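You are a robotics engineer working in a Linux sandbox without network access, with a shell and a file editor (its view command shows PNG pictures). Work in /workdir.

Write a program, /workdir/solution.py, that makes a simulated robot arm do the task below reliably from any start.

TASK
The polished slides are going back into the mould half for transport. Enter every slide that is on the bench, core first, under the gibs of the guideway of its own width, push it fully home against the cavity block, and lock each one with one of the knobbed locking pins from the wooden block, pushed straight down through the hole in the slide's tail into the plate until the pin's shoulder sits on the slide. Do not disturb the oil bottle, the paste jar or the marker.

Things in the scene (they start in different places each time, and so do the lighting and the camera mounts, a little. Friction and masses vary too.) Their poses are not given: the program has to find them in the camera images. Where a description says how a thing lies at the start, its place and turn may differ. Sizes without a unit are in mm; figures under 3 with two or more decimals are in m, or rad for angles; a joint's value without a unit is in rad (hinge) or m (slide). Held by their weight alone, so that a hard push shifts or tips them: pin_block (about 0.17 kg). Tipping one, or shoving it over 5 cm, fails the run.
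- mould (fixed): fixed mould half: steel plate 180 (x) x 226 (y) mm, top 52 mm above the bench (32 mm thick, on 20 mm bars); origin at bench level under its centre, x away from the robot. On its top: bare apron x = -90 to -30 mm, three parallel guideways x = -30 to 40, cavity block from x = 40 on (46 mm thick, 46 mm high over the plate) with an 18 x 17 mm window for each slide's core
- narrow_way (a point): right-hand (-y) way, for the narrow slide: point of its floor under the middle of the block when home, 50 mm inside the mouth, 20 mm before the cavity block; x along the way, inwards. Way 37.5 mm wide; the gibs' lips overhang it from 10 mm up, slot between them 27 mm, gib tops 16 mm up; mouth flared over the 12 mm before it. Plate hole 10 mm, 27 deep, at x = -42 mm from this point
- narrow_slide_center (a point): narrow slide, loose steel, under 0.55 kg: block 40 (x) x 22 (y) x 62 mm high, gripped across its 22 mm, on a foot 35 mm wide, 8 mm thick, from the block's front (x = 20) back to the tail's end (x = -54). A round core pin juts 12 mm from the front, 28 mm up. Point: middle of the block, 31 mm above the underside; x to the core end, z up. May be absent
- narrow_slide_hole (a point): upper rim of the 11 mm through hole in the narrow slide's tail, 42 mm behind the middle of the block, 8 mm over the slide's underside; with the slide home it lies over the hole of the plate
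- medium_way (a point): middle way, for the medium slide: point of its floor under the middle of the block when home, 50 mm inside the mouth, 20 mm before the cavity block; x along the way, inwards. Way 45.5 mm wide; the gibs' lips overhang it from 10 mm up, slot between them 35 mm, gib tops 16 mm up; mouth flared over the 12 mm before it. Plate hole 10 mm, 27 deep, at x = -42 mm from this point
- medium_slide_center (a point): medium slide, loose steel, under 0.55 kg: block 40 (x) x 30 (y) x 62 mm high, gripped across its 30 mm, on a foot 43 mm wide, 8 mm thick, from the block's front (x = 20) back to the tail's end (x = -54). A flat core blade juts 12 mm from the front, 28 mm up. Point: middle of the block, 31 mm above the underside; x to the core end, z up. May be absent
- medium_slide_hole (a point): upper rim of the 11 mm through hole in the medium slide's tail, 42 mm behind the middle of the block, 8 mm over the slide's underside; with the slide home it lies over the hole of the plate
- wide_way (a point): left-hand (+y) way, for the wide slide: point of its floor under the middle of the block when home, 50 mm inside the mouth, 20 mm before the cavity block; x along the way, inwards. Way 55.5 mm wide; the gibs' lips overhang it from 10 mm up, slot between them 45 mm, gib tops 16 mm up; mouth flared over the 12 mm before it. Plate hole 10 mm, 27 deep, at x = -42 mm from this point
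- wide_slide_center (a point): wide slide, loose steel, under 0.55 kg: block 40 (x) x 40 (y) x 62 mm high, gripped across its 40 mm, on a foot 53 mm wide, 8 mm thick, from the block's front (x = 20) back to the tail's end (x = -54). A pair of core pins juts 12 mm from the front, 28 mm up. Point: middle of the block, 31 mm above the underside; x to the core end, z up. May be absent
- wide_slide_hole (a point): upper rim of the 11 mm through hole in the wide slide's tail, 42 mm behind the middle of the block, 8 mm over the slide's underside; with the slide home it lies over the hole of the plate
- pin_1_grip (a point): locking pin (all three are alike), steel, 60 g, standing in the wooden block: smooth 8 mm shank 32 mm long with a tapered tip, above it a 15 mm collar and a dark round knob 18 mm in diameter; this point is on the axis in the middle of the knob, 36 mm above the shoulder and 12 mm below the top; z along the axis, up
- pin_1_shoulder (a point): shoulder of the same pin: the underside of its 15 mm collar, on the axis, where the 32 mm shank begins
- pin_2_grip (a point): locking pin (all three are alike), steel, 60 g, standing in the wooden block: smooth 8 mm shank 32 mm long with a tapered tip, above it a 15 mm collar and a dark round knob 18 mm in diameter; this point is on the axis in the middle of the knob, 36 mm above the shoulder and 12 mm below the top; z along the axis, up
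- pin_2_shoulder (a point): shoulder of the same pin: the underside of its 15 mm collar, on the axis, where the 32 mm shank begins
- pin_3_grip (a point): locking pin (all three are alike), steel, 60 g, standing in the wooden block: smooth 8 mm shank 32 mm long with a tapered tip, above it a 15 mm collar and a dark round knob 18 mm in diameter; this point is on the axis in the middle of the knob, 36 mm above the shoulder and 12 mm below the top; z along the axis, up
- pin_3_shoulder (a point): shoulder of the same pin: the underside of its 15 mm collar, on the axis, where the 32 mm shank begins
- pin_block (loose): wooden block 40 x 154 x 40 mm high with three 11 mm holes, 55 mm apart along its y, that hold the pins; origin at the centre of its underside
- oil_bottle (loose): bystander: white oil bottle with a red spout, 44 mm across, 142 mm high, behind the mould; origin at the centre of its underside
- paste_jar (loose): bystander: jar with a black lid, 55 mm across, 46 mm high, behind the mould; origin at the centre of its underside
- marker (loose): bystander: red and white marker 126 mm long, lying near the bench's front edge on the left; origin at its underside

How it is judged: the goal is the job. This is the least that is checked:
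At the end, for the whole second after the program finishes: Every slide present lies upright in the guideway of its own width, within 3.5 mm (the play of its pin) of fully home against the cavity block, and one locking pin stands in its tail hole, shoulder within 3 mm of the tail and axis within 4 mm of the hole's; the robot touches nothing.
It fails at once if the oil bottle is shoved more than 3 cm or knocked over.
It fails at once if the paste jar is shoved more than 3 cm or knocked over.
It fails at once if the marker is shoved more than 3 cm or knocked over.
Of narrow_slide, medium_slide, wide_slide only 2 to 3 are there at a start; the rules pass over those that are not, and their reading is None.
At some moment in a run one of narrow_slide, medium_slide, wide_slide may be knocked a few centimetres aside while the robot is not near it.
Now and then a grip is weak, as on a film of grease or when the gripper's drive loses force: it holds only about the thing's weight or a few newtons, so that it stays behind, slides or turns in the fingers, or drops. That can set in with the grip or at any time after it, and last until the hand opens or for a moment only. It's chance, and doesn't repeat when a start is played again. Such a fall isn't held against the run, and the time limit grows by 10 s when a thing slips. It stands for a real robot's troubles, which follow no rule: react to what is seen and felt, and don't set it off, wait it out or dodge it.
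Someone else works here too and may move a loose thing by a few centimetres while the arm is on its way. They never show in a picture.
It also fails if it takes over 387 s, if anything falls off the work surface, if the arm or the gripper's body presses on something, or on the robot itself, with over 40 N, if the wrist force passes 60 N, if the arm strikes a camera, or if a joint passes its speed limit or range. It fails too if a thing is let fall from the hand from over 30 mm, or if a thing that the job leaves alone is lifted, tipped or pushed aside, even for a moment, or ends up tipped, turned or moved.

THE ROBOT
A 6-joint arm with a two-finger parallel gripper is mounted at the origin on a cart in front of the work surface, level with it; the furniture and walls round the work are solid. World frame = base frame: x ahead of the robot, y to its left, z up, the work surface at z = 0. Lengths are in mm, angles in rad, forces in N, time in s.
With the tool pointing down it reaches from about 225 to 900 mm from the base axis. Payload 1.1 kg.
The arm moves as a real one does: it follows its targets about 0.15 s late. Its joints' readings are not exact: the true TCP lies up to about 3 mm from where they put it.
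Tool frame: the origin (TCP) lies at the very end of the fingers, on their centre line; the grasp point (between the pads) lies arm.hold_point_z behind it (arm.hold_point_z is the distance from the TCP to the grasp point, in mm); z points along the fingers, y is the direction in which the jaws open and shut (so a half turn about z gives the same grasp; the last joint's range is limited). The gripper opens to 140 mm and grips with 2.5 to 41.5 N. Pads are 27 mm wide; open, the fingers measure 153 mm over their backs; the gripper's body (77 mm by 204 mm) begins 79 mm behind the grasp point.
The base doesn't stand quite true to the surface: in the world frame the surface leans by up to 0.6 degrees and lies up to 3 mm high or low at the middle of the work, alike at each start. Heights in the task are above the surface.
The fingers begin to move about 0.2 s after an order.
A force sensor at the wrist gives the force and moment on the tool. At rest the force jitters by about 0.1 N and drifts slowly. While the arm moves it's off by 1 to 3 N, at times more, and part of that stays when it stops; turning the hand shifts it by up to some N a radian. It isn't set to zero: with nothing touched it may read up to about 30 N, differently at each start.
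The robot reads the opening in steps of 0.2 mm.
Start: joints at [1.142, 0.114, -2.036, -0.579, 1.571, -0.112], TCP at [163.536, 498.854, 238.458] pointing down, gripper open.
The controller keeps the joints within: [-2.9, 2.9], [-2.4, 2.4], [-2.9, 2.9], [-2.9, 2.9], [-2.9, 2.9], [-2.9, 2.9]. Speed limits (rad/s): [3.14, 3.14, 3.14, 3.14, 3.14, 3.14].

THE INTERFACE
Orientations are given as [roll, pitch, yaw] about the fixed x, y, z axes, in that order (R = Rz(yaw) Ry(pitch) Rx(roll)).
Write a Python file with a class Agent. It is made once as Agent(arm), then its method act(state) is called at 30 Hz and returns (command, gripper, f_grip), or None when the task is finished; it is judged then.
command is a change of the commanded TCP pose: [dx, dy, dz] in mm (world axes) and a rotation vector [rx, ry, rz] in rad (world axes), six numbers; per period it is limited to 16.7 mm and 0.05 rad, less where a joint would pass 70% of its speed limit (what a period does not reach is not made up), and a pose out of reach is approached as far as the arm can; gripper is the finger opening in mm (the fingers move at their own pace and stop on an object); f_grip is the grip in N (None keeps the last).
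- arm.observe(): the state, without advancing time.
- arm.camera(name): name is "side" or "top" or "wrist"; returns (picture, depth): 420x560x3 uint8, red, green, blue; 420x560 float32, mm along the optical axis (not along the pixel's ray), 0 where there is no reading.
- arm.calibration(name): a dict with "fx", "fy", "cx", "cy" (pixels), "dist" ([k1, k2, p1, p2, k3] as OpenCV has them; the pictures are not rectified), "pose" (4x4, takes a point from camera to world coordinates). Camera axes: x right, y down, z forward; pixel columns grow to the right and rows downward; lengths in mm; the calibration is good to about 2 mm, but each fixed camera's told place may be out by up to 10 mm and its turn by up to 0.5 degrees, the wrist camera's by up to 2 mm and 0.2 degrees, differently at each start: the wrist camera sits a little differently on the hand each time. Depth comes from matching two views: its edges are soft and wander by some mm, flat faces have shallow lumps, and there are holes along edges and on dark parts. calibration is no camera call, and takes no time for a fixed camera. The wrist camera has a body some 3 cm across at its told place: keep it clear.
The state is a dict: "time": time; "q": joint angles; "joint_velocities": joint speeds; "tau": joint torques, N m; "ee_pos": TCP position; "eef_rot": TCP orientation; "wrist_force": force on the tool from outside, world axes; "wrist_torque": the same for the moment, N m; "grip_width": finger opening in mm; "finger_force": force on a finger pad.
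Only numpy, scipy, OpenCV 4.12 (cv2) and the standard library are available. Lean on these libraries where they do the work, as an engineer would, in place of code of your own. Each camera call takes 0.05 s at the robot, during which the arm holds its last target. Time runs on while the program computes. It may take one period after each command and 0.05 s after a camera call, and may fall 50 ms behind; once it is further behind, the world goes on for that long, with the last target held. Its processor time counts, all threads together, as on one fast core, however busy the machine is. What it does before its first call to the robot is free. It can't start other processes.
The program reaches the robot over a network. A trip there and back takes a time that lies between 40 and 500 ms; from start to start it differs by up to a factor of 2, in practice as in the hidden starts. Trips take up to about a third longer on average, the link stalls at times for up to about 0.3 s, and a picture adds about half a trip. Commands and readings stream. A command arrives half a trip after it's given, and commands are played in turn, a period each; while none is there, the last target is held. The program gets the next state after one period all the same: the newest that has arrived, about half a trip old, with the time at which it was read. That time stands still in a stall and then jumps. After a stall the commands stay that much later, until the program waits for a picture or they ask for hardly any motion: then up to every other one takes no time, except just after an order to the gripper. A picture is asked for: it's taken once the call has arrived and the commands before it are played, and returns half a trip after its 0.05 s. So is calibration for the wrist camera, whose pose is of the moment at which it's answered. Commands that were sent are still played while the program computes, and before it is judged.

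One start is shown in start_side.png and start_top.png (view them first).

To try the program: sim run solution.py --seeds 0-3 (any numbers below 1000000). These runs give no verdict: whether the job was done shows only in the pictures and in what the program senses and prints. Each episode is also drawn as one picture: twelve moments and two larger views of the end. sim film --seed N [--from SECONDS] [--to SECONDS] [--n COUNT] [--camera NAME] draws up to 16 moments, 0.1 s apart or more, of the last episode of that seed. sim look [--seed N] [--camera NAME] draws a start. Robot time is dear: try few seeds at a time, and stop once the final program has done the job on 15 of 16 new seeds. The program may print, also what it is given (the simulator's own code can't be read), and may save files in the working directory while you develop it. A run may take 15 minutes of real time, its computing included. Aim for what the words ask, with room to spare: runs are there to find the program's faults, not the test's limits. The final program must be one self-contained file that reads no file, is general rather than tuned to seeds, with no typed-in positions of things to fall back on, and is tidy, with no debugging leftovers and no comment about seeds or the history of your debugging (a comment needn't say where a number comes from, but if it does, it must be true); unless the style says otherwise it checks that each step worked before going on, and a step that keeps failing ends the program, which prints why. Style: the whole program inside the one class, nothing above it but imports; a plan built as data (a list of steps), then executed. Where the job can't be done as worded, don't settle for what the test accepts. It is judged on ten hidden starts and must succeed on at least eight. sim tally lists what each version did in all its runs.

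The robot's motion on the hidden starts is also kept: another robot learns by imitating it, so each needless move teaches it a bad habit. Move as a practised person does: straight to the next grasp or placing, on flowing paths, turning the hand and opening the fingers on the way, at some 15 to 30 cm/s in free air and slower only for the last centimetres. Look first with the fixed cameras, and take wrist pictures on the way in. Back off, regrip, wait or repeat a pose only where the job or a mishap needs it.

View /workdir/start_side.png

View /workdir/start_top.png

```bash
cd /workdir; ls -la; sim --help; sim run --help; sim look --help; sim film --help; nproc; python3 -c "import numpy,scipy,cv2,sys;print(sys.version,numpy.__version__,scipy.__version__,cv2.__version__)"; python3 -c "import matplotlib"
```

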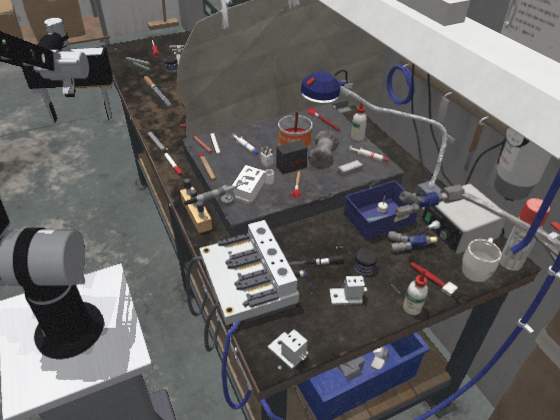

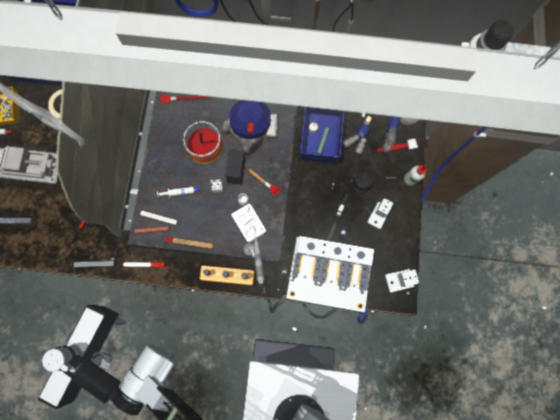

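```text
total 724
drwxr-xr-x  3 agent agent   4096 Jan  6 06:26 .
drwxr-xr-x 23 root  root    4096 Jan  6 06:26 ..
drwxr-xr-x  2 agent agent   4096 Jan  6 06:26 pics
-rw-r--r--  1 agent agent 399494 Jan  1  1970 start_side.png
-rw-r--r--  1 agent agent 324264 Jan  1  1970 start_top.png
usage: sim [-h] {run,look,film,tally} ...

positional arguments:
  {run,look,film,tally}

options:
  -h, --help            show this help message and exit
usage: sim run [-h] [--seeds SEEDS] [--film] program

positional arguments:
  program

options:
  -h, --help     show this help message and exit
  --seeds SEEDS
  --film
usage: sim look [-h] [--seed SEED] [--camera CAMERA]

options:
  -h, --help       show this help message and exit
  --seed SEED
  --camera CAMERA
usage: sim film [-h] [--seed SEED] [--from START] [--to STOP] [--n N]
                [--camera CAMERA]

options:
  -h, --help       show this help message and exit
  --seed SEED
  --from START
  --to STOP
  --n N
  --camera CAMERA
4
3.13.15 (main, Aug  5 2026, 12:25:43) [GCC 15.3.0] 2.3.5 1.16.1 4.12.0
Traceback (most recent call last):
  File "<string>", line 1, in <module>
    import matplotlib
ModuleNotFoundError: No module named 'matplotlib'
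```

```bash
cd /workdir; mkdir -p d; cat > probe.py <<'E'
import numpy as np, pickle, time, os
class Agent:
    def __init__(s, arm):
        s.arm=arm; s.n=0
        print([a for a in dir(arm) if not a.startswith('_')], arm.hold_point_z)
    def act(s, st):
        if s.n==0:
            print(st)
            D={}
            for c in ['top','side','wrist']:
                t=s.arm.observe()['time']
                D[c]=(*s.arm.camera(c), s.arm.calibration(c))
                print(c,t,s.arm.observe()['time'],D[c][2])
            D['st']=st
            pickle.dump(D,open('/workdir/d/p%d.pk'%(time.time()*1000%1e9),'wb'))
        s.n+=1
        if s.n>3: return None
        return np.zeros(6),140,None
E
time sim run probe.py --seeds 0-7; ls d pics
```

```text
seed 0: ran (2.74 s)
  peaks (forces smoothed over 0.04 s; joint_speed as a share of its limit): {'wrist_N': 0.01, 'joint_speed': 0.0}
  printed:
    ['PlanningError', 'calibration', 'camera', 'hold_point_z', 'observe'] 11.5
    {'time': 0.0, 'q': array([ 1.14199396,  0.11381578, -2.03697602, -0.57775725,  1.57080064,
           -0.11200686]), 'joint_velocities': array([ 0.00170033, -0.00123927, -0.00276665, -0.0009724 , -0.00295152,
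           -0.00036471]), 'tau': array([ 6.95243550e-02, -1.46523846e+01,  1.02219522e+01, -2.16176139e+00,
           -4.24501599e-03,  7.06742152e-03]), 'ee_pos': array([163.22313422, 498.16172411, 237.71871328]), 'eef_rot': array([-3.14133820e+00,  2.22371162e-03,  1.25400110e+00]), 'wrist_force': array([  5.95275973,  11.49030105, -19.24938555]), 'wrist_torque': array([ 0.28691654, -0.35638231, -0.12316615]), 'finger_force': 0.0, 'grip_width': 139.564}
    top 0.0 0.2417 {'fx': 452.7713880821588, 'fy': 452.7713880821588, 'cx': 276.25983998935965, 'cy': 212.70672508799763, 'dist': array([-0.02804381,  0.        ,  0.        ,  0.        ,  0.        ]), 'pose': array([[-7.07644284e-03, -9.76217362e-01,  2.16678532e-01,
             3.07233340e+02],
           [-9.99969155e-01,  7.64674159e-03,  1.79370487e-03,
             1.25312198e+02],
           [-3.40793058e-03, -2.16659155e-01, -9.76241362e-01,
             1.35800549e+03],
           [ 0.00000000e+00,  0.00000000e+00,  0.00000000e+00,
             1.00000000e+00]])}
    side 0.2417 0.5833 {'fx': 485.2886251010483, 'fy': 485.2886251010483, 'cx': 274.7239630028957, 'cy': 209.98415390483615, 'dist': array([0.00794476, 0.        , 0.        , 0.        , 0.        ]), 'pose': array([[ 8.91843530e-01, -3.15921981e-01,  3.23741286e-01,
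             1.45063880e+02],
           [-4.51945735e-01, -5.92297553e-01,  6.67029731e-01,
            -7.70784805e+02],
           [-1.89781826e-02, -7.41199643e-01, -6.71016332e-01,
             9.49844210e+02],
           [ 0.00000000e+00,  0.00000000e+00,  0.00000000e+00,
             1.00000000e+00]])}
    wrist 0.5833 1.1417 {'fx': 434.1961687313375, 'fy': 434.1961687313375, 'cx': 276.42998165858967, 'cy': 206.898062686891, 'dist': array([-0.06299453,  0.        ,  0.        ,  0.        ,  0.        ]), 'pose': array([[ 9.50240002e-01, -3.03009455e-01, -7.23132732e-02,
             1.99903471e+02],
           [-3.11515584e-01, -9.25322764e-01, -2.16184699e-01,
             5.54623502e+02],
           [-1.40711023e-03,  2.27954060e-01, -9.73670872e-01,
             4.10556153e+02],
           [ 0.00000000e+00,  0.00000000e+00,  0.00000000e+00,
             1.00000000e+00]])}
seed 1: ran (3.3 s)
  peaks (forces smoothed over 0.04 s; joint_speed as a share of its limit): {'wrist_N': 0.01, 'joint_speed': 0.0}
  printed:
    ['PlanningError', 'calibration', 'camera', 'hold_point_z', 'observe'] 11.5
    {'time': 0.0, 'q': array([ 1.1419972 ,  0.11381875, -2.03698054, -0.57776048,  1.57080156,
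           -0.11199829]), 'joint_velocities': array([-0.0007311 ,  0.00047472, -0.00224807,  0.00034462,  0.0038144 ,
            0.0027032 ]), 'tau': array([  0.07333291, -14.67541488,  10.23064466,  -2.15915318,
             0.01516252,   0.01639733]), 'ee_pos': array([163.22079897, 498.16118974, 237.71553029]), 'eef_rot': array([-3.14133683e+00,  2.22784877e-03,  1.25399577e+00]), 'wrist_force': array([  1.72466032, -10.9190339 ,  -4.9627699 ]), 'wrist_torque': array([-0.11555559,  0.0437926 , -0.12464325]), 'finger_force': 0.0, 'grip_width': 139.564}
    top 0.0 0.325 {'fx': 452.7713880821588, 'fy': 452.7713880821588, 'cx': 276.25983998935965, 'cy': 212.70672508799763, 'dist': array([-0.02804381,  0.        ,  0.        ,  0.        ,  0.        ]), 'pose': array([[-1.88270600e-02, -9.81000972e-01,  1.93087115e-01,
             3.02100771e+02],
           [-9.99815966e-01,  1.91842115e-02, -2.00172426e-05,
             1.16163229e+02],
           [-3.68458712e-03, -1.93051957e-01, -9.81181617e-01,
             1.35028234e+03],
           [ 0.00000000e+00,  0.00000000e+00,  0.00000000e+00,
             1.00000000e+00]])}
    side 0.325 0.8083 {'fx': 485.2886251010483, 'fy': 485.2886251010483, 'cx': 274.7239630028957, 'cy': 209.98415390483615, 'dist': array([0.00794476, 0.        , 0.        , 0.        , 0.        ]), 'pose': array([[ 8.99107744e-01, -3.08434817e-01,  3.10601399e-01,
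             1.62639560e+02],
           [-4.37684081e-01, -6.23492497e-01,  6.47834663e-01,
            -7.66306795e+02],
           [-6.15712411e-03, -7.18418450e-01, -6.95583942e-01,
             9.73633954e+02],
           [ 0.00000000e+00,  0.00000000e+00,  0.00000000e+00,
             1.00000000e+00]])}
    wrist 0.8083 1.575 {'fx': 434.1961687313375, 'fy': 434.1961687313375, 'cx': 276.42998165858967, 'cy': 206.898062686891, 'dist': array([-0.06299453,  0.        ,  0.        ,  0.        ,  0.        ]), 'pose': array([[ 9.50240254e-01, -3.03008613e-01, -7.23134789e-02,
             1.99903440e+02],
           [-3.11514811e-01, -9.25323054e-01, -2.16184568e-01,
             5.54623454e+02],
           [-1.40754303e-03,  2.27953999e-01, -9.73670885e-01,
             4.10556944e+02],
           [ 0.00000000e+00,  0.00000000e+00,  0.00000000e+00,
             1.00000000e+00]])}
seed 2: ran (2.63 s)
  peaks (forces smoothed over 0.04 s; joint_speed as a share of its limit): {'wrist_N': 0.01, 'joint_speed': 0.0}
  printed:
    ['PlanningError', 'calibration', 'camera', 'hold_point_z', 'observe'] 11.5
    {'time': 0.0, 'q': array([ 1.14200156,  0.11381886, -2.03697845, -0.57775756,  1.57079803,
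           -0.11199569]), 'joint_velocities': array([-0.00116957, -0.00172053,  0.00299034,  0.00175956,  0.00211071,
           -0.00295009]), 'tau': array([ 6.95874477e-02, -1.46908961e+01,  1.02212659e+01, -2.16211151e+00,
           -2.65139687e-03, -1.26087704e-02]), 'ee_pos': array([163.21947183, 498.16177622, 237.71600671]), 'eef_rot': array([-3.14134023e+00,  2.22918785e-03,  1.25399753e+00]), 'wrist_force': array([ -0.44463351,  -4.18961217, -16.50998653]), 'wrist_torque': array([ 0.13629378,  0.22861738, -0.06052687]), 'finger_force': 0.0, 'grip_width': 139.564}
    top 0.0 0.225 {'fx': 452.7713880821588, 'fy': 452.7713880821588, 'cx': 276.25983998935965, 'cy': 212.70672508799763, 'dist': array([-0.02804381,  0.        ,  0.        ,  0.        ,  0.        ]), 'pose': array([[-2.51077880e-02, -9.76609997e-01,  2.13547447e-01,
             2.91713452e+02],
           [-9.99596667e-01,  2.73617241e-02,  7.60520529e-03,
             1.06588579e+02],
           [-1.32703459e-02, -2.13270366e-01, -9.76903091e-01,
             1.38352983e+03],
           [ 0.00000000e+00,  0.00000000e+00,  0.00000000e+00,
             1.00000000e+00]])}
    side 0.225 0.5167 {'fx': 485.2886251010483, 'fy': 485.2886251010483, 'cx': 274.7239630028957, 'cy': 209.98415390483615, 'dist': array([0.00794476, 0.        , 0.        , 0.        , 0.        ]), 'pose': array([[ 9.00133910e-01, -2.94810571e-01,  3.20695605e-01,
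             1.68846130e+02],
           [-4.35507451e-01, -5.92808669e-01,  6.77429807e-01,
            -7.68877970e+02],
           [-9.60233333e-03, -7.49442866e-01, -6.61999385e-01,
             9.69448733e+02],
           [ 0.00000000e+00,  0.00000000e+00,  0.00000000e+00,
             1.00000000e+00]])}
    wrist 0.5167 1.025 {'fx': 434.1961687313375, 'fy': 434.1961687313375, 'cx': 276.42998165858967, 'cy': 206.898062686891, 'dist': array([-0.06299453,  0.        ,  0.        ,  0.        ,  0.        ]), 'pose': array([[ 9.50240159e-01, -3.03008940e-01, -7.23133685e-02,
             1.99904563e+02],
           [-3.11515104e-01, -9.25322915e-01, -2.16184741e-01,
             5.54622235e+02],
           [-1.40730768e-03,  2.27954130e-01, -9.73670855e-01,
             4.10558143e+02],
           [ 0.00000000e+00,  0.00000000e+00,  0.00000000e+00,
             1.00000000e+00]])}
seed 3: ran (2.77 s)
  peaks (forces smoothed over 0.04 s; joint_speed as a share of its limit): {'wrist_N': 0.01, 'joint_speed': 0.0}
  printed:
    ['PlanningError', 'calibration', 'camera', 'hold_point_z', 'observe'] 11.5
    {'time': 0.0, 'q': array([ 1.14199842,  0.11381828, -2.03698169, -0.57775793,  1.57080592,
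           -0.112     ]), 'joint_velocities': array([-0.00174861,  0.00161168,  0.00113921,  0.00245946, -0.00071437,
           -0.00212439]), 'tau': array([ 5.48879842e-02, -1.47169061e+01,  1.02173092e+01, -2.14240780e+00,
            5.63629144e-03, -2.47630716e-03]), 'ee_pos': array([163.21880924, 498.16080926, 237.71484126]), 'eef_rot': array([-3.14133213e+00,  2.23057643e-03,  1.25399870e+00]), 'wrist_force': array([ 5.41284325, -0.03417041,  0.4812597 ]), 'wrist_torque': array([-0.00323689, -0.0701137 , -0.03411567]), 'finger_force': 0.0, 'grip_width': 139.564}
    top 0.0 0.2417 {'fx': 452.7713880821588, 'fy': 452.7713880821588, 'cx': 276.25983998935965, 'cy': 212.70672508799763, 'dist': array([-0.02804381,  0.        ,  0.        ,  0.        ,  0.        ]), 'pose': array([[-1.20855046e-02, -9.79765320e-01,  1.99784529e-01,
             3.06527660e+02],
           [-9.99900853e-01,  1.32854895e-02,  4.66680549e-03,
             1.06435743e+02],
           [-7.22660944e-03, -1.99708321e-01, -9.79828742e-01,
             1.37767592e+03],
           [ 0.00000000e+00,  0.00000000e+00,  0.00000000e+00,
             1.00000000e+00]])}
    side 0.2417 0.6 {'fx': 485.2886251010483, 'fy': 485.2886251010483, 'cx': 274.7239630028957, 'cy': 209.98415390483615, 'dist': array([0.00794476, 0.        , 0.        , 0.        , 0.        ]), 'pose': array([[ 9.05489188e-01, -2.67182844e-01,  3.29700863e-01,
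             1.44504517e+02],
           [-4.23432753e-01, -6.20425975e-01,  6.60133557e-01,
            -7.69537627e+02],
           [ 2.81786178e-02, -7.37349942e-01, -6.74922979e-01,
             9.66719807e+02],
           [ 0.00000000e+00,  0.00000000e+00,  0.00000000e+00,
             1.00000000e+00]])}
    wrist 0.6 1.15 {'fx': 434.1961687313375, 'fy': 434.1961687313375, 'cx': 276.42998165858967, 'cy': 206.898062686891, 'dist': array([-0.06299453,  0.        ,  0.        ,  0.        ,  0.        ]), 'pose': array([[ 9.50240163e-01, -3.03008924e-01, -7.23133749e-02,
             1.99903619e+02],
           [-3.11515090e-01, -9.25322911e-01, -2.16184779e-01,
             5.54623004e+02],
           [-1.40730516e-03,  2.27954168e-01, -9.73670846e-01,
             4.10556538e+02],
           [ 0.00000000e+00,  0.00000000e+00,  0.00000000e+00,
             1.00000000e+00]])}
seed 4: ran (3.34 s)
  peaks (forces smoothed over 0.04 s; joint_speed as a share of its limit): {'wrist_N': 0.01, 'joint_speed': 0.0}
  printed:
    ['PlanningError', 'calibration', 'camera', 'hold_point_z', 'observe'] 11.5
    {'time': 0.0, 'q': array([ 1.14199796,  0.11381889, -2.03697937, -0.57775533,  1.57080223,
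           -0.11200022]), 'joint_velocities': array([-0.00044218,  0.00068751, -0.00024567, -0.0010785 , -0.00164261,
            0.00047166]), 'tau': array([ 6.65245626e-02, -1.47045229e+01,  1.02172305e+01, -2.15514678e+00,
           -1.83580127e-02, -9.56845238e-03]), 'ee_pos': array([163.21998943, 498.16075478, 237.71522013]), 'eef_rot': array([-3.14133569e+00,  2.23186833e-03,  1.25399846e+00]), 'wrist_force': array([-13.45727846,  -1.11425412,  -4.07711171]), 'wrist_torque': array([ 0.01186841,  0.42203241, -0.14172792]), 'finger_force': 0.0, 'grip_width': 139.564}
    top 0.0 0.325 {'fx': 452.7713880821588, 'fy': 452.7713880821588, 'cx': 276.25983998935965, 'cy': 212.70672508799763, 'dist': array([-0.02804381,  0.        ,  0.        ,  0.        ,  0.        ]), 'pose': array([[-7.40817031e-02, -9.73057986e-01,  2.18334735e-01,
             3.05136766e+02],
           [-9.97188908e-01,  7.47459528e-02, -5.22732375e-03,
             1.13810416e+02],
           [-1.12331487e-02, -2.18108225e-01, -9.75859938e-01,
             1.34513714e+03],
           [ 0.00000000e+00,  0.00000000e+00,  0.00000000e+00,
             1.00000000e+00]])}
    side 0.325 0.825 {'fx': 485.2886251010483, 'fy': 485.2886251010483, 'cx': 274.7239630028957, 'cy': 209.98415390483615, 'dist': array([0.00794476, 0.        , 0.        , 0.        , 0.        ]), 'pose': array([[ 8.99745419e-01, -2.85604101e-01,  3.29982542e-01,
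             1.51468647e+02],
           [-4.36144932e-01, -6.15061546e-01,  6.56869008e-01,
            -7.66416266e+02],
           [ 1.53550895e-02, -7.34935094e-01, -6.77963590e-01,
             9.74251604e+02],
           [ 0.00000000e+00,  0.00000000e+00,  0.00000000e+00,
             1.00000000e+00]])}
    wrist 0.825 1.6167 {'fx': 434.1961687313375, 'fy': 434.1961687313375, 'cx': 276.42998165858967, 'cy': 206.898062686891, 'dist': array([-0.06299453,  0.        ,  0.        ,  0.        ,  0.        ]), 'pose': array([[ 9.50240078e-01, -3.03009148e-01, -7.23135514e-02,
             1.99903424e+02],
           [-3.11515349e-01, -9.25322857e-01, -2.16184639e-01,
             5.54623795e+02],
           [-1.40745859e-03,  2.27954090e-01, -9.73670864e-01,
             4.10556901e+02],
           [ 0.00000000e+00,  0.00000000e+00,  0.00000000e+00,
             1.00000000e+00]])}
seed 5: ran (3.09 s)
  peaks (forces smoothed over 0.04 s; joint_speed as a share of its limit): {'wrist_N': 0.01, 'joint_speed': 0.0}
  printed:
    ['PlanningError', 'calibration', 'camera', 'hold_point_z', 'observe'] 11.5
    {'time': 0.0, 'q': array([ 1.14199866,  0.11381545, -2.03698021, -0.57776287,  1.57080285,
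           -0.11200429]), 'joint_velocities': array([ 0.00089752,  0.00356568, -0.00095975, -0.00264725,  0.00106388,
           -0.00042   ]), 'tau': array([ 6.82617747e-02, -1.47367118e+01,  1.01996394e+01, -2.14705194e+00,
           -2.30717731e-02,  8.21886616e-03]), 'ee_pos': array([163.22009859, 498.16221482, 237.71776925]), 'eef_rot': array([-3.14133620e+00,  2.22172692e-03,  1.25400323e+00]), 'wrist_force': array([  2.64977951, -13.52232243,  -2.6366433 ]), 'wrist_torque': array([-0.8101278 , -0.26851688,  0.55470573]), 'finger_force': 0.0, 'grip_width': 139.564}
    top 0.0 0.3083 {'fx': 452.7713880821588, 'fy': 452.7713880821588, 'cx': 276.25983998935965, 'cy': 212.70672508799763, 'dist': array([-0.02804381,  0.        ,  0.        ,  0.        ,  0.        ]), 'pose': array([[-3.88666855e-02, -9.73727618e-01,  2.24374478e-01,
             2.80657549e+02],
           [-9.99212622e-01,  3.96638865e-02, -9.54925958e-04,
             1.13141985e+02],
           [-7.96972604e-03, -2.24234925e-01, -9.74502530e-01,
             1.37619658e+03],
           [ 0.00000000e+00,  0.00000000e+00,  0.00000000e+00,
             1.00000000e+00]])}
    side 0.3083 0.725 {'fx': 485.2886251010483, 'fy': 485.2886251010483, 'cx': 274.7239630028957, 'cy': 209.98415390483615, 'dist': array([0.00794476, 0.        , 0.        , 0.        , 0.        ]), 'pose': array([[ 9.11239885e-01, -2.83457337e-01,  2.98820699e-01,
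             1.71454019e+02],
           [-4.11674548e-01, -6.04127003e-01,  6.82315639e-01,
            -7.76843870e+02],
           [-1.28817208e-02, -7.44770100e-01, -6.67196792e-01,
             9.61733953e+02],
           [ 0.00000000e+00,  0.00000000e+00,  0.00000000e+00,
             1.00000000e+00]])}
    wrist 0.725 1.4167 {'fx': 434.1961687313375, 'fy': 434.1961687313375, 'cx': 276.42998165858967, 'cy': 206.898062686891, 'dist': array([-0.06299453,  0.        ,  0.        ,  0.        ,  0.        ]), 'pose': array([[ 9.50240062e-01, -3.03009278e-01, -7.23132225e-02,
             1.99904552e+02],
           [-3.11515401e-01, -9.25322847e-01, -2.16184608e-01,
             5.54622184e+02],
           [-1.40713491e-03,  2.27953958e-01, -9.73670896e-01,
             4.10557700e+02],
           [ 0.00000000e+00,  0.00000000e+00,  0.00000000e+00,
             1.00000000e+00]])}
seed 6: ran (2.76 s)
  peaks (forces smoothed over 0.04 s; joint_speed as a share of its limit): {'wrist_N': 0.01, 'joint_speed': 0.0}
  printed:
    ['PlanningError', 'calibration', 'camera', 'hold_point_z', 'observe'] 11.5
    {'time': 0.0, 'q': array([ 1.14199367,  0.11381492, -2.03698033, -0.57775932,  1.57079695,
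           -0.11199625]), 'joint_velocities': array([-0.00195867,  0.00288635,  0.00101345, -0.00135612, -0.0011462 ,
            0.00073397]), 'tau': array([ 6.10633013e-02, -1.47063766e+01,  1.02201039e+01, -2.13868824e+00,
            1.41568327e-02,  7.89567028e-03]), 'ee_pos': array([163.22347187, 498.16003127, 237.71744681]), 'eef_rot': array([-3.14134173e+00,  2.22550495e-03,  1.25399019e+00]), 'wrist_force': array([-6.01819278, 15.2751381 ,  1.70445955]), 'wrist_torque': array([0.40114418, 0.13743992, 0.12893333]), 'finger_force': 0.0, 'grip_width': 139.564}
    top 0.0 0.2083 {'fx': 452.7713880821588, 'fy': 452.7713880821588, 'cx': 276.25983998935965, 'cy': 212.70672508799763, 'dist': array([-0.02804381,  0.        ,  0.        ,  0.        ,  0.        ]), 'pose': array([[ 5.91882307e-02, -9.76069984e-01,  2.09246598e-01,
             2.86650242e+02],
           [-9.98233353e-01, -5.89621383e-02,  7.32385916e-03,
             9.54014339e+01],
           [ 5.18902777e-03, -2.09310420e-01, -9.77835478e-01,
             1.37991282e+03],
           [ 0.00000000e+00,  0.00000000e+00,  0.00000000e+00,
             1.00000000e+00]])}
    side 0.2083 0.5083 {'fx': 485.2886251010483, 'fy': 485.2886251010483, 'cx': 274.7239630028957, 'cy': 209.98415390483615, 'dist': array([0.00794476, 0.        , 0.        , 0.        , 0.        ]), 'pose': array([[ 9.04177567e-01, -2.79300741e-01,  3.23193477e-01,
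             1.46134024e+02],
           [-4.27030636e-01, -6.09418472e-01,  6.68022426e-01,
            -7.72204287e+02],
           [ 1.03809157e-02, -7.42024408e-01, -6.70292484e-01,
             9.77214174e+02],
           [ 0.00000000e+00,  0.00000000e+00,  0.00000000e+00,
             1.00000000e+00]])}
    wrist 0.5083 1.1833 {'fx': 434.1961687313375, 'fy': 434.1961687313375, 'cx': 276.42998165858967, 'cy': 206.898062686891, 'dist': array([-0.06299453,  0.        ,  0.        ,  0.        ,  0.        ]), 'pose': array([[ 9.50240069e-01, -3.03009226e-01, -7.23133497e-02,
             1.99903751e+02],
           [-3.11515379e-01, -9.25322833e-01, -2.16184700e-01,
             5.54623268e+02],
           [-1.40723509e-03,  2.27954084e-01, -9.73670866e-01,
             4.10556691e+02],
           [ 0.00000000e+00,  0.00000000e+00,  0.00000000e+00,
             1.00000000e+00]])}
seed 7: ran (3.43 s)
  peaks (forces smoothed over 0.04 s; joint_speed as a share of its limit): {'wrist_N': 0.01, 'joint_speed': 0.0}
  printed:
    ['PlanningError', 'calibration', 'camera', 'hold_point_z', 'observe'] 11.5
    {'time': 0.0, 'q': array([ 1.14199485,  0.113819  , -2.03698102, -0.57776411,  1.57080226,
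           -0.11200324]), 'joint_velocities': array([-1.45998320e-03, -1.22722700e-05,  9.40199043e-04,  8.07603741e-04,
            2.89570810e-03, -2.39712946e-03]), 'tau': array([  0.06606853, -14.68657529,  10.20586867,  -2.12193904,
            -0.0161087 ,  -0.02438207]), 'ee_pos': array([163.22208132, 498.1614508 , 237.71573163]), 'eef_rot': array([-3.14133644e+00,  2.22488370e-03,  1.25399837e+00]), 'wrist_force': array([  3.20721963, -10.7308765 ,   1.19408503]), 'wrist_torque': array([-0.2241868 , -0.07014304,  0.0078132 ]), 'finger_force': 0.0, 'grip_width': 139.564}
    top 0.0 0.3583 {'fx': 452.7713880821588, 'fy': 452.7713880821588, 'cx': 276.25983998935965, 'cy': 212.70672508799763, 'dist': array([-0.02804381,  0.        ,  0.        ,  0.        ,  0.        ]), 'pose': array([[-1.38276446e-02, -9.78764840e-01,  2.04519400e-01,
             3.02426212e+02],
           [-9.99698811e-01,  9.38506297e-03, -2.26761385e-02,
             1.22984039e+02],
           [ 2.02751796e-02, -2.04771359e-01, -9.78599820e-01,
             1.34806885e+03],
           [ 0.00000000e+00,  0.00000000e+00,  0.00000000e+00,
             1.00000000e+00]])}
    side 0.3583 0.9 {'fx': 485.2886251010483, 'fy': 485.2886251010483, 'cx': 274.7239630028957, 'cy': 209.98415390483615, 'dist': array([0.00794476, 0.        , 0.        , 0.        , 0.        ]), 'pose': array([[ 9.11094874e-01, -2.58169732e-01,  3.21332414e-01,
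             1.45901069e+02],
           [-4.11772046e-01, -6.05432310e-01,  6.81098744e-01,
            -7.87558689e+02],
           [ 1.87059456e-02, -7.52861280e-01, -6.57913353e-01,
             9.46477086e+02],
           [ 0.00000000e+00,  0.00000000e+00,  0.00000000e+00,
             1.00000000e+00]])}
    wrist 0.9 1.7167 {'fx': 434.1961687313375, 'fy': 434.1961687313375, 'cx': 276.42998165858967, 'cy': 206.898062686891, 'dist': array([-0.06299453,  0.        ,  0.        ,  0.        ,  0.        ]), 'pose': array([[ 9.50240030e-01, -3.03009370e-01, -7.23132561e-02,
             1.99903860e+02],
           [-3.11515497e-01, -9.25322789e-01, -2.16184716e-01,
             5.54623562e+02],
           [-1.40710936e-03,  2.27954071e-01, -9.73670869e-01,
             4.10557108e+02],
           [ 0.00000000e+00,  0.00000000e+00,  0.00000000e+00,
             1.00000000e+00]])}
seed 0 drawn, picture: /workdir/pics/film_8_0.png
seed 1 drawn, picture: /workdir/pics/film_8_1.png
seed 2 drawn, picture: /workdir/pics/film_8_2.png
seed 3 drawn, picture: /workdir/pics/film_8_3.png
seed 4 drawn, picture: /workdir/pics/film_8_4.png
seed 5 drawn, picture: /workdir/pics/film_8_5.png
seed 6 drawn, picture: /workdir/pics/film_8_6.png
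seed 7 drawn, picture: /workdir/pics/film_8_7.png
8 run
d:
p216829500.pk
p216829642.pk
p216829684.pk
p216831022.pk
p216855844.pk
p216856182.pk
p216856682.pk
p216860187.pk

pics:
film_8_0.png
film_8_1.png
film_8_2.png
film_8_3.png
film_8_4.png
film_8_5.png
film_8_6.png
film_8_7.png

real	2m0.180s
user	0m0.058s
sys	0m0.016s
```

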